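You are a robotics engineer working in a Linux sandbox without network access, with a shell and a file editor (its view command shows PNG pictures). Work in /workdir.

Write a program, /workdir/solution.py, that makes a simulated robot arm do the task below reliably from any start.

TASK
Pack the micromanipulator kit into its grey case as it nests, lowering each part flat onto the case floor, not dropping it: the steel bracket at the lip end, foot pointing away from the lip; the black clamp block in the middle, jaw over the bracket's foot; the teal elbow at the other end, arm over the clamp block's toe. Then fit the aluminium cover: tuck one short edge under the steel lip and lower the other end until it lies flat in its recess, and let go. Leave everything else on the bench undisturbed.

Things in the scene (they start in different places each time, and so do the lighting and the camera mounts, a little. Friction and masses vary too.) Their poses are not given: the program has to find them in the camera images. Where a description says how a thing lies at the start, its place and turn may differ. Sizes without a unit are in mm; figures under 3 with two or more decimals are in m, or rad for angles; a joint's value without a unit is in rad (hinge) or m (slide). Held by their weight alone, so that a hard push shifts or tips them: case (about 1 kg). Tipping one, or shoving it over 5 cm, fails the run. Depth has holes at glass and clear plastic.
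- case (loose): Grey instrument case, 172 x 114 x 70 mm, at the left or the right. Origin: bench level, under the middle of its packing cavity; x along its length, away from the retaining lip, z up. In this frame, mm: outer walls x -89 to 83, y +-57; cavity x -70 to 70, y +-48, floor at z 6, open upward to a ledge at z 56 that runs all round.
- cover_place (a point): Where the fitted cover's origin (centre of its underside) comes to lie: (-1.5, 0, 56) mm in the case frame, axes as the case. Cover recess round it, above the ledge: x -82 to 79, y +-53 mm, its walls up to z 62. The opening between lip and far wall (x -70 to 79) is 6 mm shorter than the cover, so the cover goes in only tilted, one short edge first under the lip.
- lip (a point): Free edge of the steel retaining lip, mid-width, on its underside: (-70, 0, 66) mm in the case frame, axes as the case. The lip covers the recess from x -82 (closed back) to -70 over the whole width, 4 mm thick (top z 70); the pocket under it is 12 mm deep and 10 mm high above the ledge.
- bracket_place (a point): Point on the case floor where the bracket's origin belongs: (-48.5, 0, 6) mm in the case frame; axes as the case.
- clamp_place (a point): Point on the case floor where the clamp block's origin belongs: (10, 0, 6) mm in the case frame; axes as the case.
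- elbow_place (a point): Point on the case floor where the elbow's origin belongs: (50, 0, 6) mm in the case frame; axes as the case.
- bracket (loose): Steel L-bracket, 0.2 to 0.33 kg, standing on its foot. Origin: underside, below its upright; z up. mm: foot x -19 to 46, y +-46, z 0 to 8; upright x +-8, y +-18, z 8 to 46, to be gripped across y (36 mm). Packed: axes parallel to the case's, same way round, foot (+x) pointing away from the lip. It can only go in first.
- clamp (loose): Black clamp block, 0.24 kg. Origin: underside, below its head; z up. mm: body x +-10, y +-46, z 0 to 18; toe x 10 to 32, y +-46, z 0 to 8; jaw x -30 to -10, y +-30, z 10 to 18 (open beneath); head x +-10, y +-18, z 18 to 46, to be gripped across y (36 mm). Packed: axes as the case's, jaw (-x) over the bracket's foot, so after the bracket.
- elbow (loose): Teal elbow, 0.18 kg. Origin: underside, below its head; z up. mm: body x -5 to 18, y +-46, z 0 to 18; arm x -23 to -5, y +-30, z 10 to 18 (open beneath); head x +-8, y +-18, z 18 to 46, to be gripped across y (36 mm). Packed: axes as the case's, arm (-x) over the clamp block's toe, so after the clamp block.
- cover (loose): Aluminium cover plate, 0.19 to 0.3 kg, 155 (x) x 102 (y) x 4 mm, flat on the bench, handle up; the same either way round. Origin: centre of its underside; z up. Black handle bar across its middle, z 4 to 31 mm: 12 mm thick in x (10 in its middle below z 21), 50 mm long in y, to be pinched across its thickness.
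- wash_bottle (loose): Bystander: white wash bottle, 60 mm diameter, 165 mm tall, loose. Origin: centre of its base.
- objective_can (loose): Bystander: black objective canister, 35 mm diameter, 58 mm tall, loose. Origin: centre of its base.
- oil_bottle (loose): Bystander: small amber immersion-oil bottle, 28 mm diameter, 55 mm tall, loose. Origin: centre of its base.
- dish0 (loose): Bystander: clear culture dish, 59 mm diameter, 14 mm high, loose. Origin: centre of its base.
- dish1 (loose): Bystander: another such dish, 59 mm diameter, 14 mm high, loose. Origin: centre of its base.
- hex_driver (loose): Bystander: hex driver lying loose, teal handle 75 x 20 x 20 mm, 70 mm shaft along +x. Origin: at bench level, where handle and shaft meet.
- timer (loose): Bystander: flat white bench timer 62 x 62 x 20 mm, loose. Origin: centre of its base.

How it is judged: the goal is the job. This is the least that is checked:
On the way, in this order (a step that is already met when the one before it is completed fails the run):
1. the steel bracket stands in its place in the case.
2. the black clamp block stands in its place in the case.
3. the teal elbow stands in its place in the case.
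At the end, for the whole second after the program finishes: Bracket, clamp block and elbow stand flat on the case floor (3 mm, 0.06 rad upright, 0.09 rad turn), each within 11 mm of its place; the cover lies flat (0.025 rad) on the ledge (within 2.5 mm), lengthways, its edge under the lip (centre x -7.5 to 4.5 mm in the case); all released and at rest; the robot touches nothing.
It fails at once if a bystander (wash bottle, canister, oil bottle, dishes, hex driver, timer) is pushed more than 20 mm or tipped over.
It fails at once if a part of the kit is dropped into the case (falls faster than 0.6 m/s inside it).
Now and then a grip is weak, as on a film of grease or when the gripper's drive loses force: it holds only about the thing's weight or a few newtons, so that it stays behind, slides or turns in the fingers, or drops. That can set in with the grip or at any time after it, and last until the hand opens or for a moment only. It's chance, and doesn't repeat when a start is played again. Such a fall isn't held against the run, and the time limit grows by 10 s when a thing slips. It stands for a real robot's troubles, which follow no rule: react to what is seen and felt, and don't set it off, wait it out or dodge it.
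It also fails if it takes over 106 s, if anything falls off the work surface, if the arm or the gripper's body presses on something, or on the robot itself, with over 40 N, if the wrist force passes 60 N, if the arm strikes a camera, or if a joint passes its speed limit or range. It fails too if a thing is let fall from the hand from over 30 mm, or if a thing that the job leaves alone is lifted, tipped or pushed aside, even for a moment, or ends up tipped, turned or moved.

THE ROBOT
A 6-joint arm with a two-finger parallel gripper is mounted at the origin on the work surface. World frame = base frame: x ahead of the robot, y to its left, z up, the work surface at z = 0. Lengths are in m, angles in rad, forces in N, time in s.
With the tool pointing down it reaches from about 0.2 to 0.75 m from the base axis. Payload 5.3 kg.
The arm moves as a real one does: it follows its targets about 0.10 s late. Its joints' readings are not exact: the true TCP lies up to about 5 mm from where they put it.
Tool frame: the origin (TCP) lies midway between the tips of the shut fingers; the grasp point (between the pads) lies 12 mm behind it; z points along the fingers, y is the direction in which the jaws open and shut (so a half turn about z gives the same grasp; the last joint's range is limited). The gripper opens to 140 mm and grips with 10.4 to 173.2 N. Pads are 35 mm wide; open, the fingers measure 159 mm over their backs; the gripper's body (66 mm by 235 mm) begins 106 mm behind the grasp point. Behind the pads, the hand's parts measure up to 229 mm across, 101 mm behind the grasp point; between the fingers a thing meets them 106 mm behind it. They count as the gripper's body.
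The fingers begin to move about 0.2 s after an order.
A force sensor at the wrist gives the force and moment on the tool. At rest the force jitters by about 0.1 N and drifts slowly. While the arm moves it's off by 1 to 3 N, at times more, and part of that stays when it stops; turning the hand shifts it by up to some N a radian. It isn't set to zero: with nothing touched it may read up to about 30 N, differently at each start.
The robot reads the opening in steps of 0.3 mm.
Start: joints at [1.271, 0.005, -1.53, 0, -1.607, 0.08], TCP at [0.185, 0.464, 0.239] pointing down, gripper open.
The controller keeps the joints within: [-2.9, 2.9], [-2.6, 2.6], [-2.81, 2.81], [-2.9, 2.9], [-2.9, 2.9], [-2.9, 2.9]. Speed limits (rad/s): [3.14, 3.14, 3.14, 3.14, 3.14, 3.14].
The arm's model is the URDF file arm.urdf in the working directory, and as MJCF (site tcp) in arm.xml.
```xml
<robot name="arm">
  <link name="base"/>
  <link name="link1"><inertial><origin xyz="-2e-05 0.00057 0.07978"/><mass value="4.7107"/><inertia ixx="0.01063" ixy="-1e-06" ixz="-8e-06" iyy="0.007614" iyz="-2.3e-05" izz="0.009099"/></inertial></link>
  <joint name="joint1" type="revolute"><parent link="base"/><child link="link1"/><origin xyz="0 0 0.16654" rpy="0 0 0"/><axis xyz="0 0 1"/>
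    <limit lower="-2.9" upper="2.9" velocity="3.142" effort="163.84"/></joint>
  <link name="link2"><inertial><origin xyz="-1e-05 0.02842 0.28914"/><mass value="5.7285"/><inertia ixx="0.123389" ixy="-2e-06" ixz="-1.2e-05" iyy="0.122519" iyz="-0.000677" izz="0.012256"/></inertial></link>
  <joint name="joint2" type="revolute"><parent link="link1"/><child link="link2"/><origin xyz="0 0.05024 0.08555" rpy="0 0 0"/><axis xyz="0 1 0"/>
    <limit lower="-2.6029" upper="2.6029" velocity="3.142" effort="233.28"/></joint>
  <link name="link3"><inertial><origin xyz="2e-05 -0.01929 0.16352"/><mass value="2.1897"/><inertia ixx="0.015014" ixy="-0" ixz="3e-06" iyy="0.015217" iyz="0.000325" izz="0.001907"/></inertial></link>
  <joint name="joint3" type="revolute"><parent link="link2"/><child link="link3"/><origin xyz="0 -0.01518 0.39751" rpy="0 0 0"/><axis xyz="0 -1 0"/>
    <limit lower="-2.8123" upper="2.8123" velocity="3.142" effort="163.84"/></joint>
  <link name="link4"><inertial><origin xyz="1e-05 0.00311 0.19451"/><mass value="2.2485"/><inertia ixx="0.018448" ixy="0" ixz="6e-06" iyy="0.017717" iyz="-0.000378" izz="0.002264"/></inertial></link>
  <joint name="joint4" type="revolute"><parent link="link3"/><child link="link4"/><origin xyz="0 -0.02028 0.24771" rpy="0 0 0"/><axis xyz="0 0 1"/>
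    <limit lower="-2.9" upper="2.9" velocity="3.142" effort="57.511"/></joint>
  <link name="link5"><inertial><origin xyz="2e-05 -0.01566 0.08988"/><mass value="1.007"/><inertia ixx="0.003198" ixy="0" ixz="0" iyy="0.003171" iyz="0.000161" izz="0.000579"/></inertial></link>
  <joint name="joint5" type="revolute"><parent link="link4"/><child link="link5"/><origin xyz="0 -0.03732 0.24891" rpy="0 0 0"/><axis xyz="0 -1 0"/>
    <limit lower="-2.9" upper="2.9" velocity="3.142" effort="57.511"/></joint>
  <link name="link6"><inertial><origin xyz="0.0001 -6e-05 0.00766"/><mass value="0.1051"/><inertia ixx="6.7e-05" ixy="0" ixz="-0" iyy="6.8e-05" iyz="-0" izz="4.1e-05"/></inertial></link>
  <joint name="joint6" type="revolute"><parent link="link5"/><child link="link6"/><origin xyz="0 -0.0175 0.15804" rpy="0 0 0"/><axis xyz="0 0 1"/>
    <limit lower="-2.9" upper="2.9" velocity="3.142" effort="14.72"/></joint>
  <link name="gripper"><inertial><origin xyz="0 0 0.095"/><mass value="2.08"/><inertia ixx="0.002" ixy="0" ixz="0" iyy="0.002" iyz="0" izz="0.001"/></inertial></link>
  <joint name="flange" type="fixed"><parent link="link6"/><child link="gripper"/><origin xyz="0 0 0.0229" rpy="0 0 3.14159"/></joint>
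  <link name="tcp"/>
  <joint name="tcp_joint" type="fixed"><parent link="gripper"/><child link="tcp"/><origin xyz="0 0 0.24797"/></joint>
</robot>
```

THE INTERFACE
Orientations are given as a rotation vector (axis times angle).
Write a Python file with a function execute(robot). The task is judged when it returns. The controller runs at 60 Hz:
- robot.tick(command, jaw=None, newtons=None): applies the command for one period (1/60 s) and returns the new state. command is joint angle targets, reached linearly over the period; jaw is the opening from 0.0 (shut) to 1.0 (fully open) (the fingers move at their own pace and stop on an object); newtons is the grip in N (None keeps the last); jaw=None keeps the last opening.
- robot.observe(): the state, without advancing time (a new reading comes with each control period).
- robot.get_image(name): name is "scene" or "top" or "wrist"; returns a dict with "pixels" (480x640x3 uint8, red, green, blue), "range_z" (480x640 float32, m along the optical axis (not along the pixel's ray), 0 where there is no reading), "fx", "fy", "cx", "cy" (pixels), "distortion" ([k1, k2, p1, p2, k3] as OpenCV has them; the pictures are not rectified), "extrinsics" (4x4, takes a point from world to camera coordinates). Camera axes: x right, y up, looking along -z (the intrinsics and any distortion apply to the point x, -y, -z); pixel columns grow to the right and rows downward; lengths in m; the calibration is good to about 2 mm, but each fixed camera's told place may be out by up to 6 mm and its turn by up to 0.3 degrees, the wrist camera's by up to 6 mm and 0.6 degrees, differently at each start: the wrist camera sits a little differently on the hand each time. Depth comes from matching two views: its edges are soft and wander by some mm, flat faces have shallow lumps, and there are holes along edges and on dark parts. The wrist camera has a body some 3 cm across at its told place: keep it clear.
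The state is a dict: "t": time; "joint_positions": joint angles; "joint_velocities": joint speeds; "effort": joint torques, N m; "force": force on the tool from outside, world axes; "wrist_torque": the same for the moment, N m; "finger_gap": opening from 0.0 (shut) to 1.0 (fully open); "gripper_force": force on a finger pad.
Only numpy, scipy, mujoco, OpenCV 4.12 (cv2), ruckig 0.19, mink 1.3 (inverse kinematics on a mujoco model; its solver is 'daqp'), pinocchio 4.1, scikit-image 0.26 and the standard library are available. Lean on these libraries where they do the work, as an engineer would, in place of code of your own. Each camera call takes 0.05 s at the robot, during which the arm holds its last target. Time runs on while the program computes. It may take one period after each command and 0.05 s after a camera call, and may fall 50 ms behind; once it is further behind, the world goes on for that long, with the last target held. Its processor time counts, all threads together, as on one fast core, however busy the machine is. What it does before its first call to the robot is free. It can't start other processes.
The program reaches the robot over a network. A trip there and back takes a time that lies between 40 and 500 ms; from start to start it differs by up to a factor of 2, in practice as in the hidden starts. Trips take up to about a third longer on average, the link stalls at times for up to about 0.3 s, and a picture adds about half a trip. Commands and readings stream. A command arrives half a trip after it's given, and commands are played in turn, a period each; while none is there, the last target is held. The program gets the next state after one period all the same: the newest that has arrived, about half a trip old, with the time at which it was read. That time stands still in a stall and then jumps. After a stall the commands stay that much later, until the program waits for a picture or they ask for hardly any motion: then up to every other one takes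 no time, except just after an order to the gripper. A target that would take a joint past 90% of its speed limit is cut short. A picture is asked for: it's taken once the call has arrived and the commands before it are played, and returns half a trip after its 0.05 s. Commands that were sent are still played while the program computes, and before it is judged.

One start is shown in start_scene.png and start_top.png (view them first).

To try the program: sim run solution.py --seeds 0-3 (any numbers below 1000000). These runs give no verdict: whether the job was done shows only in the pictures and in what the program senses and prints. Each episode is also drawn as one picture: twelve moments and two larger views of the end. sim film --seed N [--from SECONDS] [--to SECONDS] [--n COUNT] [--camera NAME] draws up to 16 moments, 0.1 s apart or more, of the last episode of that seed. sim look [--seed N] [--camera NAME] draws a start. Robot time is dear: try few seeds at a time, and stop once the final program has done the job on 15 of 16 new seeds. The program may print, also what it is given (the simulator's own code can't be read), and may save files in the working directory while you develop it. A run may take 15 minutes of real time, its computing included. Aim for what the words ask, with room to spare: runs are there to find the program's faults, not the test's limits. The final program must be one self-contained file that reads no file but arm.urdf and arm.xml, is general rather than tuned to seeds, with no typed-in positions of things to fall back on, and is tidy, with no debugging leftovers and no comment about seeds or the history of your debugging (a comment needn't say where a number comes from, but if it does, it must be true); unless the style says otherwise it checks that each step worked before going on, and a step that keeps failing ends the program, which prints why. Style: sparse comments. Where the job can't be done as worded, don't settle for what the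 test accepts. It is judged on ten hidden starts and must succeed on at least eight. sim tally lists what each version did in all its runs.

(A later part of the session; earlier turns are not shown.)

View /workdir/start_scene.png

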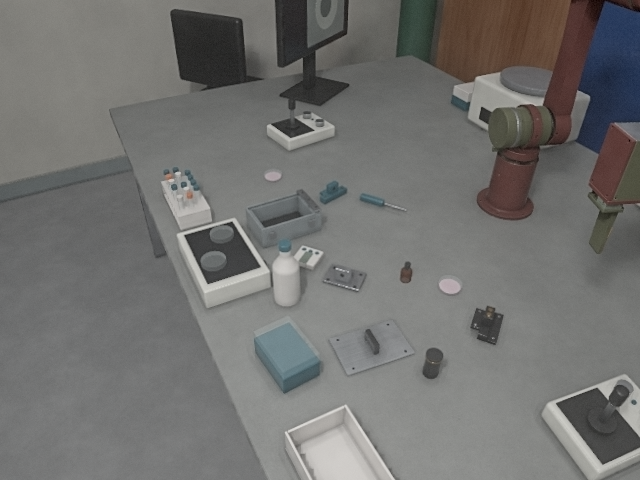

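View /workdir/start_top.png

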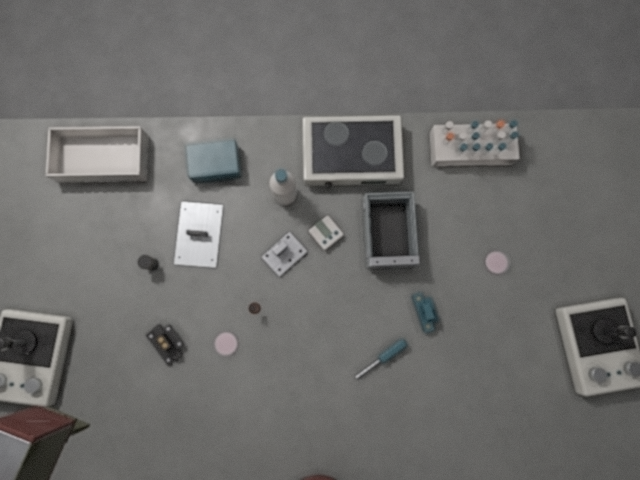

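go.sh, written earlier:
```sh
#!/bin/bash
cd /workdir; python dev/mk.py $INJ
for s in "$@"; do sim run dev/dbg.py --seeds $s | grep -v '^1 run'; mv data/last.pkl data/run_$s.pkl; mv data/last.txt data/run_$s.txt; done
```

```bash
cd /workdir && sed -n 1,620p solution.py
```

```bash
cd /workdir && sed -n 620,1100p solution.py; cat dev/inj_base.py dev/go.sh
```

```text
"""Pack the micromanipulator kit into its case and fit the cover."""
import itertools

import cv2
import mink
import mujoco
import numpy as np
import ruckig
from scipy import ndimage
from scipy.spatial import KDTree
from scipy.spatial.transform import Rotation

MM = 1e-3
DT = 1 / 60


class Failure(Exception):
    """A step that cannot be completed."""


# ---------------------------------------------------------------- geometry

def pose(x=0.0, y=0.0, z=0.0, yaw=0.0, pitch=0.0, roll=0.0):
    T = np.eye(4)
    T[:3, :3] = Rotation.from_euler("ZYX", [yaw, pitch, roll]).as_matrix()
    T[:3, 3] = x, y, z
    return T


def inv(T):
    return np.linalg.inv(T)


def apply(T, points):
    return points @ T[:3, :3].T + T[:3, 3]


def raised(T, height):
    return pose(z=height) @ T


def yaw_of(T):
    return np.arctan2(T[1, 0] - T[0, 1], T[0, 0] + T[1, 1])


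def tilt_of(T):
    return np.arccos(np.clip(T[2, 2], -1, 1))


def upright(T, z=0.0):
    return pose(T[0, 3], T[1, 3], z, yaw_of(T))


def difference(A, B):
    """Distance and angle between two poses."""
    return (np.linalg.norm(A[:3, 3] - B[:3, 3]),
            Rotation.from_matrix(A[:3, :3].T @ B[:3, :3]).magnitude())


def box_distance(boxes, points):
    """Signed distance from points to a union of boxes."""
    d = np.maximum(boxes[:, :, 0] - points[:, None], points[:, None] - boxes[:, :, 1])
    return (np.linalg.norm(np.maximum(d, 0), axis=2) + np.minimum(d.max(2), 0)).min(1)


class Shape:
    """A union of boxes (mm), with samples of its faces and its convex edges."""

    def __init__(self, *boxes, step=2.5 * MM):
        self.boxes = np.array(boxes, float).reshape(-1, 3, 2) * MM
        self.low, self.high = self.boxes[:, :, 0].min(0), self.boxes[:, :, 1].max(0)
        self.corners = np.array([c for b in self.boxes for c in itertools.product(*b)])
        self.centre = (self.low + self.high) / 2
        self.radius = np.linalg.norm(self.corners[:, :2], axis=1).max()
        axes, faces, edges = np.eye(3), [], []
        for box in self.boxes:
            ticks = [np.linspace(a + 2 * MM, b - 2 * MM, max(1, int((b - a) / step))) for a, b in box]
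            for i, s in itertools.product(range(3), (0, 1)):
                n = axes[i] * (2 * s - 1)
                grid = [[box[k, s]] if k == i else ticks[k] for k in range(3)]
                p = np.array(list(itertools.product(*grid)))
                p = p[box_distance(self.boxes, p + 2 * MM * n) > 1.5 * MM]
                faces.append(np.c_[p, np.tile(n, (len(p), 1))])
                for j, t in itertools.product(range(i + 1, 3), (0, 1)):
                    m = axes[j] * (2 * t - 1)
                    p = np.array(list(itertools.product(*grid[:j], [box[j, t]], *grid[j + 1:])))
                    for side in (n + m, n - m, m - n):
                        p = p[box_distance(self.boxes, p + 0.3 * MM * side) > 0]
                    edges.append(np.c_[p, np.tile(np.r_[n, m], (len(p), 1))])
        self.faces, self.edges = np.vstack(faces), np.vstack(edges)

    def cast(self, origin, rays):
        """Where rays first meet the shape, in ray lengths."""
        slope = 1 / np.where(rays == 0, 1e-12, rays).T
        hit = np.full(len(rays), np.inf)
        for box in self.boxes:
            a, b = (box[:, :1] - origin[:, None]) * slope, (box[:, 1:] - origin[:, None]) * slope
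            enter, leave = np.minimum(a, b).max(0), np.maximum(a, b).min(0)
            hit = np.where((enter < leave) & (enter < hit), enter, hit)
        return hit


SHAPES = {
    "case": Shape((-89, 83, -57, 57, 0, 6), (-89, -70, -48, 48, 6, 56), (70, 83, -48, 48, 6, 56),
                  (-89, 83, 48, 57, 6, 56), (-89, 83, -57, -48, 6, 56), (-89, -82, -57, 57, 56, 66),
                  (79, 83, -53, 53, 56, 62), (-82, 83, 53, 57, 56, 62), (-82, 83, -57, -53, 56, 62),
                  (-89, -70, -57, 57, 66, 70), step=3.5 * MM),
    "bracket": Shape((-19, 46, -46, 46, 0, 8), (-8, 8, -18, 18, 8, 46)),
    "clamp": Shape((-10, 10, -46, 46, 0, 18), (10, 32, -46, 46, 0, 8),
                   (-30, -10, -30, 30, 10, 18), (-10, 10, -18, 18, 18, 46)),
    "elbow": Shape((-5, 18, -46, 46, 0, 18), (-23, -5, -30, 30, 10, 18), (-8, 8, -18, 18, 18, 46)),
    "cover": Shape((-77.5, 77.5, -51, 51, 0, 4), (-6, 6, -25, 25, 4, 31), step=3 * MM),
}


# ---------------------------------------------------------------- vision

class View:
    """A depth picture and the pose of its camera (x right, y down, z ahead)."""

    rays_by_lens = {}

    def __init__(self, image):
        self.K = np.array([[image["fx"], 0, image["cx"]], [0, image["fy"], image["cy"]], [0, 0, 1]])
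        self.distortion = np.array(image["distortion"], float)
        self.camera = inv(np.array(image["extrinsics"])) @ np.diag([1.0, -1, -1, 1])
        depth = np.array(image["range_z"], np.float32)
        weight = cv2.GaussianBlur((depth > 0).astype(np.float32), (5, 5), 0.9)
        smooth = cv2.GaussianBlur(depth, (5, 5), 0.9) / np.maximum(weight, 1e-6)
        self.depth = np.where(weight > 0.4, smooth, np.nan).astype(np.float32)
        lens = self.K.tobytes() + self.distortion.tobytes()
        if lens not in self.rays_by_lens:
            pixels = np.indices(depth.shape, np.float32)[::-1].reshape(2, -1).T
            xy = cv2.undistortPoints(pixels[:, None].copy(), self.K, self.distortion)
            self.rays_by_lens[lens] = np.dstack([xy.reshape(*depth.shape, 2), np.ones_like(depth)])
        self.rays = self.rays_by_lens[lens]

    def points(self, stride=1, steepest=np.inf):
        """World points, without those where depth changes by more than steepest a sample."""
        depth = self.depth[::stride, ::stride]
        depth = np.where(np.hypot(*np.gradient(depth)) < steepest, depth, np.nan)
        p = (self.rays[::stride, ::stride] * depth[..., None]).reshape(-1, 3)
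        return apply(self.camera, p[np.isfinite(p[:, 2])])

    def pixels(self, p):
        """Pixels of points given in the camera's frame."""
        x, y = p[:, 0] / p[:, 2], p[:, 1] / p[:, 2]
        k1, k2, p1, p2, k3 = self.distortion
        r2 = np.minimum(x * x + y * y, 1.0)
        gain = 1 + r2 * (k1 + r2 * (k2 + r2 * k3))
        u = x * gain + 2 * p1 * x * y + p2 * (r2 + 2 * x * x)
        v = y * gain + 2 * p2 * x * y + p1 * (r2 + 2 * y * y)
        return np.c_[u, v] * self.K[[0, 1], [0, 1]] + self.K[:2, 2]

    def depth_at(self, pixels):
        return ndimage.map_coordinates(self.depth, [pixels[..., 1], pixels[..., 0]], order=1, cval=np.nan)

    def level(self, pivot):
        """Turn the view about pivot and shift it so that the bench is z = 0; return the shift."""
        p = self.points(6)
        p = p[abs(p[:, 2]) < 15 * MM]
        if len(p) < 200:
            raise Failure("the bench is not in view")
        A = np.c_[p[:, :2] - pivot[:2], np.ones(len(p))]
        keep = abs(p[:, 2] - np.percentile(p[:, 2], 30)) < 5 * MM
        for band in (4, 3, 2, 2):
            plane = np.linalg.lstsq(A[keep], p[keep, 2], rcond=None)[0]
            keep = abs(A @ plane - p[:, 2]) < band * MM
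        turn = pose(*pivot) @ pose(pitch=plane[0], roll=-plane[1]) @ pose(*-pivot)
        self.camera = raised(turn @ self.camera, -plane[2])
        return plane[2]

    def visible(self, shape, T):
        """The face samples and the outline samples that the shape doesn't hide itself."""
        eye = apply(inv(T), self.camera[:3, 3])
        f, e = shape.faces, shape.edges
        f = f[np.einsum("ij,ij->i", eye - f[:, :3], f[:, 3:]) > 0.02]
        a, b = (np.einsum("ij,ij->i", eye - e[:, :3], e[:, k:k + 3]) for k in (3, 6))
        e = e[a * b < 0]
        return (f[shape.cast(eye, f[:, :3] - eye) > 0.998], e[shape.cast(eye, e[:, :3] - eye) > 0.998])

    def face_errors(self, faces, to_camera):
        """Each sample's normal, its distance from the surface seen, and the same along the ray."""
        p, n = apply(to_camera, faces[:, :3]), faces[:, 3:] @ to_camera[:3, :3].T
        along = self.depth_at(self.pixels(p)) - p[:, 2]
        return p, n, along * np.einsum("ij,ij->i", n, p) / p[:, 2], along

    def edge_errors(self, edges, to_camera, reach):
        """Each outline sample's outward normal and its distance from the nearest step in depth."""
        R = to_camera[:3, :3].T
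        p, a, b = apply(to_camera, edges[:, :3]), edges[:, 3:6] @ R, edges[:, 6:] @ R
        n = np.cross(np.cross(a, b), p)
        n *= (np.sign(np.einsum("ij,ij->i", n, a + b)) / np.linalg.norm(n, axis=1))[:, None]
        start = self.pixels(p)
        out = (self.pixels(p + MM * n) - start) / MM
        scale = np.linalg.norm(out, axis=1)
        half = int(reach * self.K[0, 0] / p[:, 2].mean()) + 5
        s = np.arange(-half, half + 1.0)
        z = self.depth_at(start[:, None] + s[:, None] * (out / scale[:, None])[:, None])
        rise = z[:, 2:] - z[:, :-2]
        left, mid, right = rise[:, 2:-4], rise[:, 3:-3], rise[:, 4:-2]
        is_step = (mid >= left) & (mid > right) & (mid > 1.3 * MM + 2 * np.maximum(rise[:, :-6], 0))
        is_step &= (z[:, 7:-1] - z[:, 1:-7] > 2.5 * MM) & (abs(z[:, :-8] - p[:, 2:]) < reach + 5 * MM)
        rows, k = np.arange(len(p)), np.where(is_step, abs(s[4:-4]), np.inf).argmin(1)
        left, mid, right = left[rows, k], mid[rows, k], right[rows, k]
        offset = s[4:-4][k] + 0.5 * (right - left) / np.maximum(2 * mid - left - right, 1e-9)
        return p, n, np.where(is_step[rows, k], offset / scale, np.nan)

    def fit(self, shape, T, free=(0, 1, 2, 3, 4, 5), reaches=(12, 9, 6, 4, 3, 2, 2, 2)):
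        """Refine a pose. free picks from turns about, then shifts along, the world's axes."""
        free, R = list(free), self.camera[:3, :3]
        for i, reach in enumerate(np.array(reaches) * MM):
            if i % 3 == 0:
                faces, edges = self.visible(shape, T)
            if len(faces) < 10 or len(edges) < 10:
                break
            to_camera, centre = inv(self.camera) @ T, apply(T, shape.centre)
            p, n, r, along = self.face_errors(faces, to_camera)
            r[abs(along) > 3 * reach + 3 * MM] = np.nan
            pe, ne, re = self.edge_errors(edges, to_camera, reach)
            weight = np.r_[np.full(len(r), 0.3), np.ones(len(re))]
            p, n, r = np.vstack([p, pe]), np.vstack([n, ne]) @ R.T, np.r_[r, re]
            ok = abs(r) < reach
            weight = weight[ok] * (1 - (r[ok] / reach) ** 2) ** 2
            J = np.c_[np.cross(apply(self.camera, p[ok]) - centre, n[ok]), n[ok]][:, free]
            damping = np.diag(np.repeat([1e-3, 0.5], 3)[free])
            step = np.zeros(6)
            step[free] = np.linalg.solve(J.T @ (J * weight[:, None]) + damping, J.T @ (weight * r[ok]))
            move = pose(*centre + step[3:])
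            move[:3, :3] = Rotation.from_rotvec(step[:3]).as_matrix()
            T = move @ pose(*-centre) @ T
        return T

    def agreement(self, shape, T):
        """Shares of the shape's samples that the picture confirms, and that it sees through."""
        faces, _ = self.visible(shape, T)
        _, _, r, along = self.face_errors(faces, inv(self.camera) @ T)
        confirmed = (abs(r) < 1.8 * MM).sum()
        refuted = ((abs(r) > 2.5 * MM) & (along > 0)).sum()
        return confirmed / max(len(faces), 1), refuted / max(confirmed + refuted, 1)

    def evidence(self, shape, T):
        """How much better the shape explains the picture round it than bare bench does."""
        corners = self.pixels(apply(inv(self.camera) @ T, shape.corners))
        (u0, v0), (u1, v1) = np.maximum(corners.min(0) - 3, 0).astype(int), (corners.max(0) + 4).astype(int)
        depth, rays = self.depth[v0:v1, u0:u1].ravel(), self.rays[v0:v1, u0:u1].reshape(-1, 3)
        to_shape = inv(T) @ self.camera
        bench = -self.camera[2, 3] / (rays @ self.camera[2, :3])
        drawn = np.minimum(shape.cast(to_shape[:3, 3], rays @ to_shape[:3, :3].T), bench)
        return np.nansum(np.minimum(abs(depth - bench), 8 * MM) - np.minimum(abs(depth - drawn), 8 * MM))


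class Survey:
    """The bench as the top camera sees it: finds the kit, and keeps the rest as obstacles."""

    CELL = 5 * MM
    LOW, SIZE = np.array([0.12, -0.62]), (136, 248)

    def __init__(self, image):
        self.view = View(image)
        self.view.level(np.array([0.5, 0, 0]))
        p = self.view.points(steepest=30 * MM)
        cells = np.round((p[:, :2] - self.LOW) / self.CELL).astype(int)
        keep = (cells >= 0).all(1) & (cells < self.SIZE).all(1) & (p[:, 2] > -0.02) & (p[:, 2] < 0.2)
        z, cells = p[keep, 2], np.ravel_multi_index(cells[keep].T, self.SIZE)
        count = np.bincount(cells, minlength=np.prod(self.SIZE))
        heights = np.bincount(cells, z, len(count)) / np.maximum(count, 1)
        self.heights = np.clip(heights, 0, 0.08).reshape(self.SIZE).astype(np.float32)
        self.unseen = ndimage.binary_opening((count == 0).reshape(self.SIZE)).ravel()
        tops = np.zeros(len(count))
        np.maximum.at(tops, cells, z)
        self.cells = np.c_[self.LOW + np.indices(self.SIZE).reshape(2, -1).T * self.CELL, tops]

    def guesses(self, name, count):
        """The upright poses whose height templates match best."""
        shape = SHAPES[name]
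        n = int(shape.radius / self.CELL) + 2
        grid = np.c_[np.mgrid[-n:n + 1, -n:n + 1].reshape(2, -1).T * self.CELL, np.zeros((2 * n + 1) ** 2)]
        padded = np.pad(self.heights, n)
        yaws = np.radians(np.arange(0, 180 if name == "cover" else 360, 10))
        errors = []
        for yaw in yaws:
            p = apply(pose(yaw=-yaw), grid)[:, None, :2]
            outside = np.maximum(shape.boxes[:, :2, 0] - p, p - shape.boxes[:, :2, 1]).max(2)
            share = np.clip(0.5 - outside / self.CELL, 0, 1)
            template = (share * shape.boxes[:, 2, 1]).max(1).reshape(2 * n + 1, -1).astype(np.float32)
            mask = (outside.min(1) < 8 * MM).reshape(template.shape).astype(np.float32)
            errors.append(cv2.matchTemplate(padded, template, cv2.TM_SQDIFF, mask=mask) / mask.sum())
        best, turn = np.min(errors, 0), np.argmin(errors, 0)
        peaks = np.argwhere(best == ndimage.minimum_filter(best, 9))
        peaks = peaks[np.argsort(best[tuple(peaks.T)])[:count]]
        return [pose(*self.LOW + ij * self.CELL, 0, yaws[turn[tuple(ij)]]) for ij in peaks]

    def candidates(self, name, count):
        """The four best (evidence, pose) among the guesses and their half turns."""
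        shape, found = SHAPES[name], []
        for guess, turn in itertools.product(self.guesses(name, count), (0,) if name == "cover" else (0, np.pi)):
            T = self.view.fit(shape, guess @ pose(yaw=turn), (2, 3, 4), (12, 9, 7, 6, 6))
            found.append((self.view.evidence(shape, T), T))
        return sorted(found, key=lambda f: -f[0])[:4]

    def within(self, name, T, margin):
        p, shape = apply(inv(T), self.cells), SHAPES[name]
        return ((p > shape.low - margin) & (p < shape.high + margin))[:, :2].all(1)

    def locate(self):
        """The poses of case, parts and cover that together explain the picture best."""
        case = self.candidates("case", 2)[0]
        self.heights.flat[self.within("case", case[1], 8 * MM)] = 0
        options = [[case]] + [self.candidates(name, 4) for name in list(SHAPES)[1:]]
        for choice in sorted(itertools.product(*options), key=lambda c: -sum(f[0] for f in c)):
            pairs = itertools.combinations([T[:2, 3] for _, T in choice], 2)
            if all(np.linalg.norm(a - b) > 35 * MM for a, b in pairs):
                return {name: T for name, (_, T) in zip(SHAPES, choice)}
        raise Failure("the kit is not to be seen from above")

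    def clutter(self, kit):
        """The top of every cell that is neither kit nor seen to be bare bench."""
        keep = (self.heights.ravel() > 7 * MM) | self.unseen
        for name, T in kit.items():
            keep &= ~self.within(name, T, 8 * MM) | (self.cells[:, 2] > SHAPES[name].high[2] + 10 * MM)
        return self.cells[keep]


def loose_poses(shape, points):
    """Rough poses, any way up, of a shape that a cluster of points may show."""
    rng = np.random.default_rng(0)
    a, b, c = points[rng.integers(len(points), size=(3, 150))]
    normals = np.cross(b - a, c - a)
    normals /= np.linalg.norm(normals, axis=1, keepdims=True) + 1e-12
    support = (abs(points @ normals.T - np.einsum("ij,ij->i", a, normals)) < 1.5 * MM).sum(0)
    normal = normals[np.argmax(support * (abs(normals[:, 2]) > 0.4))]
    plane = Rotation.align_vectors([normal * np.sign(normal[2])], [[0, 0, 1]])[0].as_matrix()
    angle = cv2.minAreaRect((points @ plane)[:, :2].astype(np.float32))[2]
    frame = pose()
    frame[:3, :3] = plane
    frame = frame @ pose(yaw=np.radians(angle))
    low, high = np.percentile(apply(inv(frame), points), [1, 99], axis=0)
    for pitch, quarter in itertools.product((0, -np.pi / 2, np.pi / 2), range(4)):
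        turn = pose(yaw=quarter * np.pi / 2, pitch=pitch)
        corners = apply(turn, shape.corners)
        shift = (low + high - corners.min(0) - corners.max(0)) / 2
        shift[2] = high[2] - corners[:, 2].max()
        yield frame @ pose(*shift) @ turn


# ---------------------------------------------------------------- arm

DOWN = pose(roll=np.pi)
STROKE = 140 * MM
GRIP_FORCE, OPEN_FORCE = 15.0, 40.0  # A light grip gives way before the wrist is overloaded.
JOINT_MARGIN, JOINT_SPEED = 0.08, 2.1
WRIST_LENGTH = 0.429
# The joints' dry friction (N m) and their servos' integral gains (N m / rad s), from step tests.
FRICTION = np.array([7.6, 17.0, 10.7, 3.5, 4.1, 0.75])
INTEGRAL_GAIN = np.array([9300, 13400, 9600, 3300, 3300, 1800])
PRELOAD_LIMIT, PRELOAD_TIME = 0.004, 0.27


def hand_boxes(gap):
    """The room that fingers, slides, body and camera take up, in the tool's frame."""
    g = gap / 2 / MM
    return MM * np.array([
        (-17.5, 17.5, g, g + 10, -45, 0), (-17.5, 17.5, -g - 10, -g, -45, 0),
        (-17.5, 17.5, g, g + 14, -113, -45), (-17.5, 17.5, -g - 14, -g, -113, -45),
        (-29, 29, -g - 45, g + 45, -125, -109), (-33, 33, -118, 118, -250, -118),
        (33, 120, -40, 5, -235, -188)]).reshape(-1, 3, 2)


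def open_fingers():
    pads = [(70, 73, -63, 0)]
    backs = [(73, 78 + 1.2 * k, -20 * k - 20, -20 * k) for k in range(5)]
    return Shape(*[(-17.5, 17.5, *sorted((side * a, side * b)), low, high)
                   for side in (1, -1) for a, b, low, high in pads + backs])


class Arm:
    """Straight-line motion of the tool. Poses are world poses with the bench at z = 0."""

    def __init__(self, robot):
        self.robot = robot
        model = mujoco.MjModel.from_xml_path("arm.xml")
        self.limits = model.jnt_range[:, 1] - JOINT_MARGIN
        self.configuration = mink.Configuration(model)
        self.task = mink.FrameTask("tcp", "site", position_cost=1.0, orientation_cost=0.5, lm_damping=1e-6)
        self.state = robot.observe()
        self.q = np.array(self.state["joint_positions"])
        self.rest = self.q.copy()
        self.bench = 0.0
        self.target = self.coordinates(self.forward(self.q))
        self.preload = np.zeros(6)
        self.jaw = 1.0
        self.holding = None
        self.lost_at = None

    def forward(self, q):
        self.configuration.update(np.array(q))
        return self.configuration.get_transform_frame_to_world("tcp", "site").as_matrix()

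    def inverse(self, T, q, steps=2):
        self.configuration.update(q)
        self.task.set_target(mink.SE3.from_matrix(T))
        for _ in range(steps):
            step = mink.solve_ik(self.configuration, [self.task], 1.0, "daqp", damping=1e-9, limits=[])
            self.configuration.integrate_inplace(step / max(1, 2 * abs(step).max()), 1.0)
        return self.configuration.q.copy()

    @staticmethod
    def bearing(place):
        """The first joint's angle with the tool pointing down at a place."""
        return np.arctan2(place[1], place[0]) + 0.04 / np.hypot(place[0], place[1])

    def coordinates(self, T):
        """A tool pose as place, turn of the last joint and tilt."""
        yaw = yaw_of(T @ DOWN)
        tilt = Rotation.from_matrix((pose(yaw=-yaw) @ T @ DOWN)[:3, :3]).as_rotvec()
        return np.r_[T[:3, 3], (self.bearing(T[:3, 3]) - yaw + np.pi) % (2 * np.pi) - np.pi, tilt[:2]]

    def matrix(self, c):
        T = pose(*c[:3], self.bearing(c) - c[3])
        T[:3, :3] = T[:3, :3] @ Rotation.from_rotvec([c[4], c[5], 0]).as_matrix()
        return T @ DOWN

    def joints_for(self, T):
        """Joint angles for a tool pose, or None if it is out of reach."""
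        q = self.rest.copy()
        q[[0, 5]] = self.bearing(T[:3, 3]), self.coordinates(T)[3]
        q = self.inverse(T, q, 8)
        reached = (abs(q) < self.limits).all() and max(difference(self.forward(q), T)) < MM
        wrist = apply(T, np.array([0, 0, -WRIST_LENGTH]))
        singular = np.linalg.norm(wrist[:2]) < 0.17 or q[4] > -0.35
        return q if reached and not singular else None

    @property
    def commanded(self):
        return raised(self.matrix(self.target), -self.bench)

    @property
    def reported(self):
        return raised(self.forward(self.state["joint_positions"]), -self.bench)

    @property
    def gap(self):
        return self.state["finger_gap"] * STROKE

    def tick(self):
        offset = np.clip(self.preload / PRELOAD_TIME, -PRELOAD_LIMIT, PRELOAD_LIMIT)
        self.preload -= offset * DT
        self.state = self.robot.tick(self.q + offset, jaw=self.jaw, newtons=OPEN_FORCE if self.jaw else GRIP_FORCE)
        if self.holding and self.lost_at is None and self.gap < self.holding - 2 * MM:
            self.lost_at = self.reported

    def wait(self, seconds, until=lambda: False):
        for _ in range(round(seconds / DT)):
            self.tick()
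            if until():
                return True
        return False

    def arrived(self):
        return difference(self.reported, self.commanded)[0] < 0.5 * MM

    def force(self):
        """The mean force over a short pause."""
        readings = []
        self.wait(0.1, lambda: readings.append(self.state["force"]))
        return np.mean(readings, 0)

    def unstick(self, T):
        """Wind up the servos towards T; a joint that reverses would otherwise stick for some mm."""
        q = np.array(self.state["joint_positions"])
        way = self.inverse(raised(T, self.bench), q, 3) - q
        model, data = self.configuration.model, self.configuration.data
        data.qpos[:] = q
        mujoco.mj_forward(model, data)
        lacking = 0.85 * FRICTION - np.sign(way) * (self.state["effort"] - data.qfrc_bias)
        self.preload = np.sign(way) * (abs(way) > 3e-4) * np.clip(lacking, 0, 2 * FRICTION) / INTEGRAL_GAIN
        while abs(self.preload).max() > PRELOAD_LIMIT * PRELOAD_TIME:
            self.tick()

    def move(self, *legs, blend=0.0, stop=lambda: False):
        """Run (pose, speed) legs, each begun blend before the last one ends. True if stopped short."""
        origin = start = self.target
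        timed, begin = [], 0.0
        for T, speed in legs:
            end = self.coordinates(raised(T, self.bench))
            change = end - start
            length = np.linalg.norm(change[:3])
            swing = self.bearing(end) - self.bearing(start)
            turn = max(abs(swing), abs(change[3]), abs(swing - change[3]), 2 * np.linalg.norm(change[4:]))
            cruise = max(length / speed, turn / min(1.9, 12 * speed), 0.02)
            ramp = 0.3 if speed > 0.1 else 0.15
            problem, profile = ruckig.InputParameter(1), ruckig.Trajectory(1)
            problem.current_position, problem.target_position = [0.0], [1.0]
            problem.max_velocity = [1 / cruise]
            problem.max_acceleration = [1 / cruise / ramp]
            problem.max_jerk = [1 / cruise / ramp / 0.1]
            ruckig.Ruckig(1).calculate(problem, profile)
            timed.append((begin, profile, change))
            begin += next(t for t in np.linspace(0, profile.duration, 40)
                          if (1 - profile.at_time(t)[0][0]) * (length + 0.1 * turn) <= blend + 1e-9)
            start = end
        t, step, finish = 0.0, DT, max(b + p.duration for b, p, _ in timed)
        while t < finish:
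            t += step
            self.target = origin + sum(c * p.at_time(np.clip(t - b, 0, p.duration))[0][0] for b, p, c in timed)
            q = self.inverse(self.matrix(self.target), self.q)
            if (abs(q) > self.limits + JOINT_MARGIN - 0.005).any():
                raise Failure("a joint would leave its range")
            step = DT / max(1, abs(q - self.q).max() / step / JOINT_SPEED)
            self.q = q
            self.tick()
            if stop():
                return True
        return False

    def fine_move(self, T, speed, stop=lambda: False):
        self.unstick(T)
        return self.move((T, speed), stop=stop)

    def feel(self, T, speed, zero, limit):
        """Move until the force changes by limit or the hand is empty; True if either happened."""
        def stop():
            return self.lost_at is not None or np.linalg.norm(self.state["force"] - zero) > limit

        if self.fine_move(T, speed, stop) or (self.wait(1.5, lambda: stop() or self.arrived()) and stop()):
            self.move((self.reported, 0.06))
            return True
        return False

    def open(self, gap, wait=True):
        self.holding = self.lost_at = None
        self.jaw = gap / STROKE
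        if wait and not self.wait(2.5, lambda: abs(self.gap - gap) < 3 * MM):
            raise Failure("the fingers don't open")

    def grip(self, width):
        """Close the fingers; True if they stop on something of that width."""
        self.jaw = 0.0
        self.wait(1.5, lambda: self.state["gripper_force"] > 0.8 * GRIP_FORCE or self.gap < width - 5 * MM)
        self.wait(0.1)
        self.holding = width
        return -2 * MM < self.gap - width < 3.5 * MM


# ---------------------------------------------------------------- the job

PARTS = ("bracket", "clamp", "elbow")
FOOT = {"bracket": (-19 * MM, 46 * MM), "clamp": (-10 * MM, 32 * MM), "elbow": (-5 * MM, 18 * MM)}
# Width between the jaws, their turn from the thing's y axis, and the lowest that a fingertip may go.
HOLD = {name: (36 * MM, 0.0, 24 * MM) for name in PARTS} | {"cover": (12 * MM, np.pi / 2, 10 * MM)}
CAVITY_END, FLOOR, LEDGE, LIP_TOP = 70 * MM, 6 * MM, 56 * MM, 70 * MM
COVER_PLACE = pose(-1.5 * MM, 0, LEDGE)
COVER_EDGE = -77.5 * MM
COVER_TILT = np.radians(5)
APPROACH_GAP, RELEASE_GAP = 20 * MM, 12 * MM
HOVER, CARRY_HEIGHTS = 82 * MM, (92 * MM, 190 * MM)
JAM_FORCE, TOUCH_FORCE = 7.0, 4.0
TOUCH_CREEP = 0.5 * MM  # The tool gives way outwards as a part touches down.
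ATTEMPTS = 5


class Mishap(Exception):
    """A slip or a jam, after which the thing must be found and picked up again."""


def tilted_cover(edge_x, edge_z, tilt=COVER_TILT):
    """The cover in the case's frame, by its leading edge."""
    return pose(edge_x, 0, edge_z, pitch=-tilt) @ pose(-COVER_EDGE)


class Packer:
    def __init__(self, robot):
        fingers = open_fingers()
        self.robot, self.arm = robot, Arm(robot)
        view, tool = View(robot.get_image("wrist")), self.arm.commanded
        self.told_mount = inv(tool) @ view.camera
        # The fingers show where the camera sits; their tips are found best from beyond them.
        seen = view.fit(fingers, tool @ pose(z=5 * MM), (3, 4, 5))
        if view.agreement(fingers, seen)[0] < 0.4:
            raise Failure("the wrist camera doesn't show the fingers")
        self.mount = inv(seen) @ view.camera
        survey = Survey(robot.get_image("top"))
        self.kit = survey.locate()
        self.clutter = survey.clutter(self.kit)
        self.packed = {}
        self.view = self.tool = self.held = None

    def report(self, text):
        print(f"{self.arm.state['t']:6.1f} s  {text}")

    # Seeing

    def look(self):
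        self.arm.wait(0.25)
        self.view = View(self.robot.get_image("wrist"))
        tool = self.view.camera @ inv(self.told_mount)
        self.view.camera = tool @ self.mount
        self.arm.bench = self.view.level(tool[:3, 3])
        if abs(self.arm.bench) > 8 * MM:
            raise Failure("wrist camera and arm disagree on the height of the bench")
        self.tool = raised(tool, -self.arm.bench)

    def match(self, name, *guesses):
        """The best fit in the last picture from any of the guesses, and its agreement."""
        shape, free = SHAPES[name], (2, 3, 4, 5) if name == "case" else range(6)
        fits = [self.view.fit(shape, guess, free) for guess in guesses]
        if name == "cover":  # In its recess, a wide search may take the case's outline for the cover's.
            fits += [self.view.fit(shape, guess, free, (3, 3, 2, 2, 2)) for guess in guesses]
        return max(((T, *self.view.agreement(shape, T)) for T in fits), key=lambda f: f[1] - 3 * f[2])

    def see(self, name, *guesses, least=0.45):
        T, confirmed, refuted = self.match(name, *guesses)
        return T if confirmed > least and refuted < 0.09 else None

    def see_case(self):
        T = self.see("case", self.kit["case"], least=0.04)
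        if T is None:
            shifts = itertools.product((-15 * MM, 0, 15 * MM), repeat=2)
            T = self.see("case", *[self.kit["case"] @ pose(x, y) for x, y in shifts], least=0.1)
```

```text
            T = self.see("case", *[self.kit["case"] @ pose(x, y) for x, y in shifts], least=0.1)
        if T is None:
            raise Failure("the case is not where it was")
        self.kit["case"] = T
        self.kit.update({name: T @ place for name, place in self.packed.items()})

    def register(self):
        """Measure the case from close by, and move the whole survey to agree."""
        rough = self.kit["case"]
        self.arm.open(HOLD[PARTS[0]][0] + APPROACH_GAP, wait=False)
        self.travel(pose(*rough[:2, 3], 0.13, self.arm.bearing(rough[:2, 3])) @ DOWN)
        self.look()
        self.see_case()
        shift = pose(*(self.kit["case"] - rough)[:2, 3])
        self.clutter = apply(shift, self.clutter)
        self.kit.update({name: shift @ T for name, T in self.kit.items() if name != "case"})

    def stray_points(self, name, near):
        """The largest cluster of points in the last picture that nothing known accounts for."""
        p = self.view.points(2, steepest=4 * MM)
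        p = p[(p[:, 2] > 2.5 * MM) & (p[:, 2] < 0.15) & (np.linalg.norm(p[:, :2] - near, axis=1) < 0.25)]
        cells = KDTree(self.clutter[:, :2]).query(p[:, :2], 16, distance_upper_bound=12 * MM)[1]
        p = p[p[:, 2] > np.r_[self.clutter[:, 2], -1][cells].max(1) + 5 * MM]
        for other, T in self.kit.items():
            if other != name and np.linalg.norm(T[:2, 3] - near) < 0.35:
                if other != "case" and other not in self.packed and (seen := self.see(other, T)) is not None:
                    T = self.kit[other] = seen
                p = p[box_distance(SHAPES[other].boxes, apply(inv(T), p)) > 3.5 * MM]
        if len(p) < 100:
            return None
        cells = ((p[:, :2] - p[:, :2].min(0)) / (4 * MM)).astype(int)
        counts = np.zeros(cells.max(0) + 1)
        np.add.at(counts, tuple(cells.T), 1)
        labels = ndimage.label(ndimage.binary_dilation(counts > 2))[0][tuple(cells.T)]
        p = p[labels == np.argmax(np.bincount(labels, labels > 0))]
        return p if len(p) > 100 else None

    def search(self, name):
        """Find a thing that has fallen or shifted, whichever way up it lies."""
        shape, near = SHAPES[name], self.kit[name][:2, 3]
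        for height, turn in ((0.19, 0), (0.19, 1.2), (0.28, -1.2)):
            over = near * np.clip(np.linalg.norm(near), 0.32, 0.7) / np.linalg.norm(near)
            self.travel(pose(*over, height, self.arm.bearing(over) + turn) @ pose(-0.04) @ DOWN)
            self.arm.open(STROKE)
            self.look()
            if np.linalg.norm(near - self.kit["case"][:2, 3]) < 0.15:
                self.see_case()
            points = self.stray_points(name, near)
            if points is None:
                continue
            near, scored = points[:, :2].mean(0), []
            for guess in (self.kit[name], self.goal(name), *loose_poses(shape, points)):
                T, _, refuted = self.match(name, guess)
                explained = np.mean(abs(box_distance(shape.boxes, apply(inv(T), points))) < 2.5 * MM)
                scored.append((explained - 2 * refuted, T))
            score, T = max(scored, key=lambda s: s[0])
            if score > 0.6:
                self.kit[name] = self.match(name, T)[0]
                return
        raise Failure(f"the {name} is nowhere to be seen in a pose that the hand can take")

    # Planning

    def goal(self, name):
        """Where a thing belongs; the parts share the play that is left along the cavity evenly."""
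        if name == "cover":
            return self.kit["case"] @ COVER_PLACE
        i, start = PARTS.index(name), -CAVITY_END
        if i:
            start = apply(self.packed[PARTS[i - 1]], SHAPES[PARTS[i - 1]].corners)[:, 0].max()
        play = CAVITY_END - start - sum(np.ptp(FOOT[n]) for n in PARTS[i:])
        return self.kit["case"] @ pose(start + play / (4 - i) - FOOT[name][0], 0, FLOOR)

    def in_place(self, name):
        if name == "cover":
            self.face_cover()
        error = inv(self.goal(name)) @ self.kit[name]
        corners = SHAPES[name].corners
        x, _, z = (apply(error, corners) - corners).T
        flat = abs(error[2, 3]) < 1.5 * MM and tilt_of(error) < (0.015 if name == "cover" else 0.045)
        return (flat and np.linalg.norm(error[:2, 3]) < 8 * MM and abs(yaw_of(error)) < 0.06
                and (name not in PARTS[:2] or x.max() < 2.5 * MM))

    def face_cover(self):
        if (inv(self.kit["case"]) @ self.kit["cover"])[0, 0] < 0:
            self.kit["cover"] = self.kit["cover"] @ pose(yaw=np.pi)

    def room(self, name, tool, gaps):
        """The hand's clearance, as a share of what is wanted from clutter and from the kit."""
        boxes = np.vstack([hand_boxes(gap) for gap in gaps])
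        to_tool, tips = inv(tool), apply(tool, np.array([c for b in boxes[:2] for c in itertools.product(*b)]))
        near = self.clutter[(np.linalg.norm(self.clutter[:, :2] - tool[:2, 3], axis=1) < 0.22)
                            & (self.clutter[:, 2] > tips[:, 2].min() - 12 * MM)]
        shares = [1.0, tips[:, 2].min() / (6 * MM)]
        if len(near):
            shares.append(box_distance(boxes, apply(to_tool, near)).min() / (12 * MM))
        for other, T in self.kit.items():
            if other != name and np.linalg.norm(T[:2, 3] - tool[:2, 3]) < 0.2:
                edges = apply(to_tool @ T, SHAPES[other].edges[:, :3])
                edges = edges[np.linalg.norm(edges[:, :2], axis=1) < 0.03 + np.where(edges[:, 2] < -0.1, 0.1, 0.04)]
                distances = np.r_[box_distance(boxes, edges), box_distance(SHAPES[other].boxes, apply(inv(T), tips))]
                shares.append(distances.min() / (6 * MM))
        return min(shares)

    def plan_grasp(self, name, goal):
        """The tool's pose on the thing that suits both picking it up and setting it down, or None."""
        width, turn, lowest = HOLD[name]
        ends, options = (self.kit[name], goal), []
        for flip, pitch in itertools.product((0, np.pi), np.radians(np.arange(-48, 49, 8))):
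            facing = pose(yaw=turn), pose(pitch=pitch) @ pose(yaw=flip) @ DOWN
            tools = [T @ facing[0] @ facing[1] for T in ends]
            lean = max(tilt_of(tool @ DOWN) for tool in tools)
            wrists = [self.arm.q[5]] + [self.arm.coordinates(tool)[3] for tool in tools]
            if lean > 0.95:
                continue
            for x, up in itertools.product((0, -2, 2, -4, 4, -6, 6), (0, 4, 8)):
                cost = 0.5 * lean + 0.1 * abs(pitch) + 0.01 * abs(x) + 0.02 * up + 0.01 * abs(np.diff(wrists)).sum()
                z = lowest + (up + 17.5 * abs(np.sin(pitch))) * MM
                if z < SHAPES[name].high[2] - 8 * MM:
                    options.append((cost, (flip, pitch), facing[0] @ pose(x * MM, 0, z) @ facing[1]))
        best, best_score, reachable = None, -np.inf, {}
        for cost, key, grasp in sorted(options, key=lambda o: o[0]):
            if 1 - cost <= best_score:
                break
            if key not in reachable:
                reachable[key] = all(self.arm.joints_for(T @ grasp) is not None for T in ends)
            needed = max(best_score + cost, 0.3)
            if reachable[key] and (room := self.room(name, goal @ grasp, (width, width + RELEASE_GAP))) > needed:
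                room = min(room, self.room(name, ends[0] @ grasp, (width + APPROACH_GAP,)))
                if room > needed:
                    best, best_score = grasp, room - cost
        return best

    def free_spots(self, name, near):
        """Places on the bare bench with room for the thing, nearest first."""
        taken = [self.clutter] + [apply(T, SHAPES[n].faces[::5, :3]) for n, T in self.kit.items() if n != name]
        spots = np.mgrid[0.25:0.65:0.02, -0.48:0.49:0.02].reshape(2, -1).T
        spots = spots[abs(np.linalg.norm(spots, axis=1) - 0.48) < 0.17]
        spots = spots[KDTree(np.vstack(taken)[:, :2]).query(spots)[0] > SHAPES[name].radius + 15 * MM]
        if not len(spots):
            raise Failure(f"there is no room on the bench to set the {name} down")
        return spots[np.argsort(np.linalg.norm(spots - near, axis=1))]

    def plan(self, name):
        """A grasp, and a spot on the bench if the thing must first be turned there."""
        if name == "cover":
            self.face_cover()
        grasp = self.plan_grasp(name, self.goal(name))
        if grasp is not None:
            return grasp, None
        spots = self.free_spots(name, self.kit[name][:2, 3])
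        for spot, turn in itertools.product(spots[:20:5], (0.8, -0.8)):
            stop = pose(*spot, 0, yaw_of(self.kit[name]) + turn)
            grasp = self.plan_grasp(name, stop)
            if grasp is not None:
                return grasp, stop
        raise Failure(f"the hand cannot get at the {name}")

    # Moving

    def travel(self, tool, name=None):
        """Go to a pose above the things on the bench, with an empty hand or carrying name."""
        arm = self.arm
        boxes = hand_boxes(max(arm.gap, arm.jaw * STROKE))
        low = np.array([c for b in boxes[:2] for c in itertools.product(*b)])
        if name:
            low = np.vstack([low, apply(self.held, SHAPES[name].corners)])
        tall = self.clutter[self.clutter[:, 2] > LIP_TOP]
        for height in CARRY_HEIGHTS:
            ends = [raised(T, max(0, height - apply(T, low)[:, 2].min())) for T in (arm.commanded, tool)]
            line = [inv(arm.matrix(c)) for c in np.linspace(*map(arm.coordinates, ends), 30)[1:-1]]
            points = np.vstack([apply(T, tall) for T in line])
            points = points[np.linalg.norm(points, axis=1) < 0.2]
            gaps = box_distance(boxes, points)
            if name:
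                gaps = np.minimum(gaps, box_distance(SHAPES[name].boxes, apply(inv(self.held), points)))
            if (gaps > 18 * MM).all():
                break
        arm.move((ends[0], 0.16), (ends[1], 0.4 if name else 0.55), (tool, 0.16), blend=8 * MM)

    def check_hold(self, name):
        """Look at the thing in the hand; True if it sits as it did."""
        self.look()
        self.arm.tick()
        if self.arm.lost_at is not None:
            self.lose(name)
        before, T = self.held, self.see(name, self.tool @ self.held)
        for pitch, sag in itertools.product((0, 0.35, -0.35, 0.7, -0.7), (8 * MM, 16 * MM)):
            if T is None:
                T = self.see(name, self.tool @ pose(z=sag - 0.012, pitch=pitch) @ pose(z=0.012) @ before)
        if T is None:
            return False
        self.held = inv(self.tool) @ T
        slide, turn = difference(inv(before), inv(self.held))
        return slide < 3.5 * MM and turn < 0.07

    def lose(self, name):
        self.kit[name] = self.arm.lost_at @ self.held
        self.arm.move((raised(self.arm.commanded, 8 * MM), 0.06))
        self.let_go(name)
        raise Mishap("it slipped out of the fingers")

    def let_go(self, name):
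        self.arm.open(HOLD[name][0] + RELEASE_GAP)
        self.arm.fine_move(raised(self.arm.commanded, max(0.105 - self.arm.commanded[2, 3], 0.03)), 0.14)

    def touch_down(self, tool, zero):
        """Lower the last few mm, to just past tool, until the support is felt."""
        for past in (0.7, 2, 3.5):
            if self.arm.feel(raised(tool, -past * MM), 0.012, zero, TOUCH_FORCE):
                return

    def pick(self, name):
        """Take the thing and lift it clear; return the spot where it must be turned first, if any."""
        arm, width = self.arm, HOLD[name][0]
        arm.open(width + APPROACH_GAP, wait=arm.gap > STROKE / 2)
        grasp, stop = self.plan(name)
        for _ in range(3):
            tool = self.kit[name] @ grasp
            self.travel(raised(tool, max(0.095 - tool[2, 3], 0.045)))
            self.look()
            T = self.see(name, self.kit[name], self.kit[name] @ pose(yaw=np.pi), least=0.25)
            if T is None:
                raise Mishap("it is not where it was seen")
            self.kit[name] = T
            grasp, stop = self.plan(name)
            if difference(tool, self.kit[name] @ grasp)[1] < 0.5:
                break
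        tool, self.held = self.kit[name] @ grasp, inv(grasp)
        arm.move((raised(tool, arm.commanded[2, 3] - tool[2, 3]), 0.1), (tool, 0.1), blend=1 * MM)
        if not arm.grip(width):
            self.let_go(name)
            raise Mishap("the fingers did not close on it")
        if self.tucked(name):
            self.check_hold(name)
            self.see_case()
            return None
        on_bench = apply(self.kit[name], SHAPES[name].corners)[:, 2].min() < 3 * MM
        if on_bench:
            arm.move((raised(tool, 14 * MM), 0.06))
        elif arm.feel(raised(tool, max(LIP_TOP + 10 * MM - self.kit[name][2, 3], 20 * MM)), 0.04,
                      arm.force(), 12.0) and arm.lost_at is None:
            self.let_go(name)
            raise Mishap("it is stuck")
        if not self.check_hold(name):
            self.start_over(name, None if on_bench else self.rest_for(name))
        return stop

    def cover_edge(self):
        return apply(inv(self.kit["case"]) @ self.kit["cover"], np.array([COVER_EDGE, 0, 0]))

    def tucked(self, name):
        """Whether this is the cover, with its edge already under the lip."""
        x, y, z = self.cover_edge() / MM
        return name == "cover" and -85 < x < -68 and abs(y) < 7 and 51 < z < 64

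    def rest_for(self, name):
        """The nearest free place where the thing can be stood, upright if the hand can manage that."""
        T = self.arm.commanded @ self.held
        for spot, turned in itertools.product(self.free_spots(name, T[:2, 3])[:30], (upright(T), T)):
            stop = pose(*spot - turned[:2, 3]) @ raised(turned, -apply(turned, SHAPES[name].corners)[:, 2].min())
            tool = stop @ inv(self.held)
            if self.room(name, tool, (HOLD[name][0] + RELEASE_GAP,)) > 0.7 and self.arm.joints_for(tool) is not None:
                return stop
        raise Failure(f"there is nowhere to set the {name} down")

    def set_down(self, name, stop=None):
        """Put the thing on the bench, at stop or straight below, and let go."""
        arm = self.arm
        if stop is not None:
            self.travel(raised(stop, 20 * MM) @ inv(self.held), name)
            self.check_hold(name)
        T = arm.commanded @ self.held
        height = apply(T, SHAPES[name].corners)[:, 2].min()
        if height > 2 * MM:
            tool, zero = raised(arm.commanded, -height), arm.force()
            if height < 5 * MM or not arm.feel(raised(tool, 3 * MM), 0.025, zero, JAM_FORCE):
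                self.touch_down(tool, zero)
        self.kit[name] = upright(T)
        self.let_go(name)

    def start_over(self, name, stop):
        self.set_down(name, stop)
        raise Mishap("it moved in the fingers")

    def route(self, name):
        """The thing's way from above the case to its place, as (pose, speed) in the case's frame."""
        place = inv(self.kit["case"]) @ self.goal(name)
        if name == "cover":
            outside, inside, low = -64 * MM, COVER_PLACE[0, 3] + COVER_EDGE, LEDGE + 2 * MM
            return [(tilted_cover(outside, HOVER), None), (tilted_cover(outside, low + MM), 0.03),
                    (tilted_cover(inside, low), 0.02), (tilted_cover(inside, low, 0.0), 0.015), (place, None)]
        place = pose(-TOUCH_CREEP) @ place
        # Pause just past the ledge, and where fingertips, then pads, would meet the head of a fallen part.
        head = FLOOR + SHAPES[name].high[2] - inv(self.held)[2, 3]
        stops = ((HOVER, None), (LEDGE - 2 * MM, 0.035), (head - 2 * MM, 0.045), (head - 4.5 * MM, 0.02),
                 (FLOOR + 3 * MM, 0.03), (FLOOR, None))
        return [(raised(place, z - FLOOR), speed) for z, speed in stops]

    def tool_for(self, T):
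        return self.kit["case"] @ T @ inv(self.held)

    def line_up(self, name, start):
        """Bring the thing over its place, correcting until one picture shows it and the case aligned."""
        self.travel(self.tool_for(start), name)
        for _ in range(4):
            if not self.check_hold(name):
                self.start_over(name, self.rest_for(name))
            self.see_case()
            error = inv(self.tool_for(start)) @ self.arm.commanded
            if np.linalg.norm(error[:2, 3]) < 1.2 * MM and difference(error, pose())[1] < 0.012:
                return
            self.arm.fine_move(self.tool_for(start), 0.04)
        raise Failure(f"the {name} does not line up with the case")

    def insert(self, name):
        arm = self.arm
        for _ in range(3):
            (start, _), *legs, (place, _) = self.route(name)
            if self.tucked(name):
                legs[0] = tilted_cover(self.cover_edge()[0], LEDGE + 2 * MM), 0.015
            else:
                self.line_up(name, start)
            zero = arm.force()
            if not any(arm.feel(self.tool_for(T), speed, zero, JAM_FORCE) for T, speed in legs):
                self.touch_down(self.tool_for(place), zero)
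                self.kit[name] = self.goal(name)
                return self.let_go(name)
            if arm.lost_at is not None:
                self.lose(name)
            self.report(f"{name}: met resistance")
            arm.move((raised(arm.commanded, MM), 0.02))
            steady = self.check_hold(name)
            self.see_case()
            self.kit[name] = self.tool @ self.held
            if self.in_place(name):
                return self.let_go(name)
            if not self.tucked(name):
                arm.fine_move(raised(arm.commanded, HOVER - self.kit[name][2, 3] + 5 * MM), 0.05)
                if not steady:
                    self.start_over(name, self.rest_for(name))
        raise Failure(f"the {name} keeps catching on the way in")

    def pack(self, name):
        for _ in range(ATTEMPTS):
            try:
                stop = self.pick(name)
                if stop is not None:
                    self.set_down(name, stop)
                    self.report(f"{name}: turned on the bench for a better grasp")
                    continue
                self.insert(name)
                self.look()
                self.see_case()
                T = self.see(name, self.kit[name], least=0.2)
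                if T is None:
                    raise Mishap("it is not in its place")
                self.kit[name] = T
            except Mishap as mishap:
                self.report(f"{name}: {mishap}")
                self.look()
                T = self.see(name, self.kit[name])
                if T is None:
                    self.search(name)
                else:
                    self.kit[name] = T
            if self.in_place(name):
                self.packed[name] = inv(self.kit["case"]) @ self.kit[name]
                x, y, z = self.packed[name][:3, 3] / MM
                self.report(f"{name}: in place at ({x:.1f}, {y:.1f}, {z:.1f}) mm in the case, "
                            f"turn {yaw_of(self.packed[name]):.3f}, tilt {tilt_of(self.packed[name]):.3f}")
                return
        raise Failure(f"the {name} is not in its place after {ATTEMPTS} attempts")


def execute(robot):
    try:
        packer = Packer(robot)
        packer.register()
        for name in (*PARTS, "cover"):
            packer.pack(name)
    except Failure as failure:
        print(f"Stopped: {failure}")

_I={'n':0,'left':0,'name':None,'phase':None,'k':0}
def _pre(cls,n,f):
    o=getattr(cls,n)
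    def w(self,*a,**k): f(self,a); return o(self,*a,**k)
    setattr(cls,n,w)
def _ph(p):
    def f(s,a): _I.update(name=a[0],phase=p,k=0)
    return f
_pre(Packer,'line_up',_ph('carry')); _pre(Packer,'pick',_ph('pick'))
_wrap(Packer,'line_up',lambda s,a,r,t:_I.update(phase='insert',k=0))
_t=Arm.tick
def _tick(s):
    _I['k']+=1
    for d in DROPS:
        if (_I['name'],_I['phase'],_I['k'])==d: DROPS.remove(d); _I['left']=22; print('inject',d,s.state['t']); break
    j=s.jaw
    if _I['left']>0 and s.holding: s.jaw=(s.holding+.003)/STROKE
    _I['left']-=1
    _t(s); s.jaw=j
Arm.tick=_tick
#!/bin/bash
cd /workdir; python dev/mk.py $INJ
for s in "$@"; do sim run dev/dbg.py --seeds $s | grep -v '^1 run'; mv data/last.pkl data/run_$s.pkl; mv data/last.txt data/run_$s.txt; done
```

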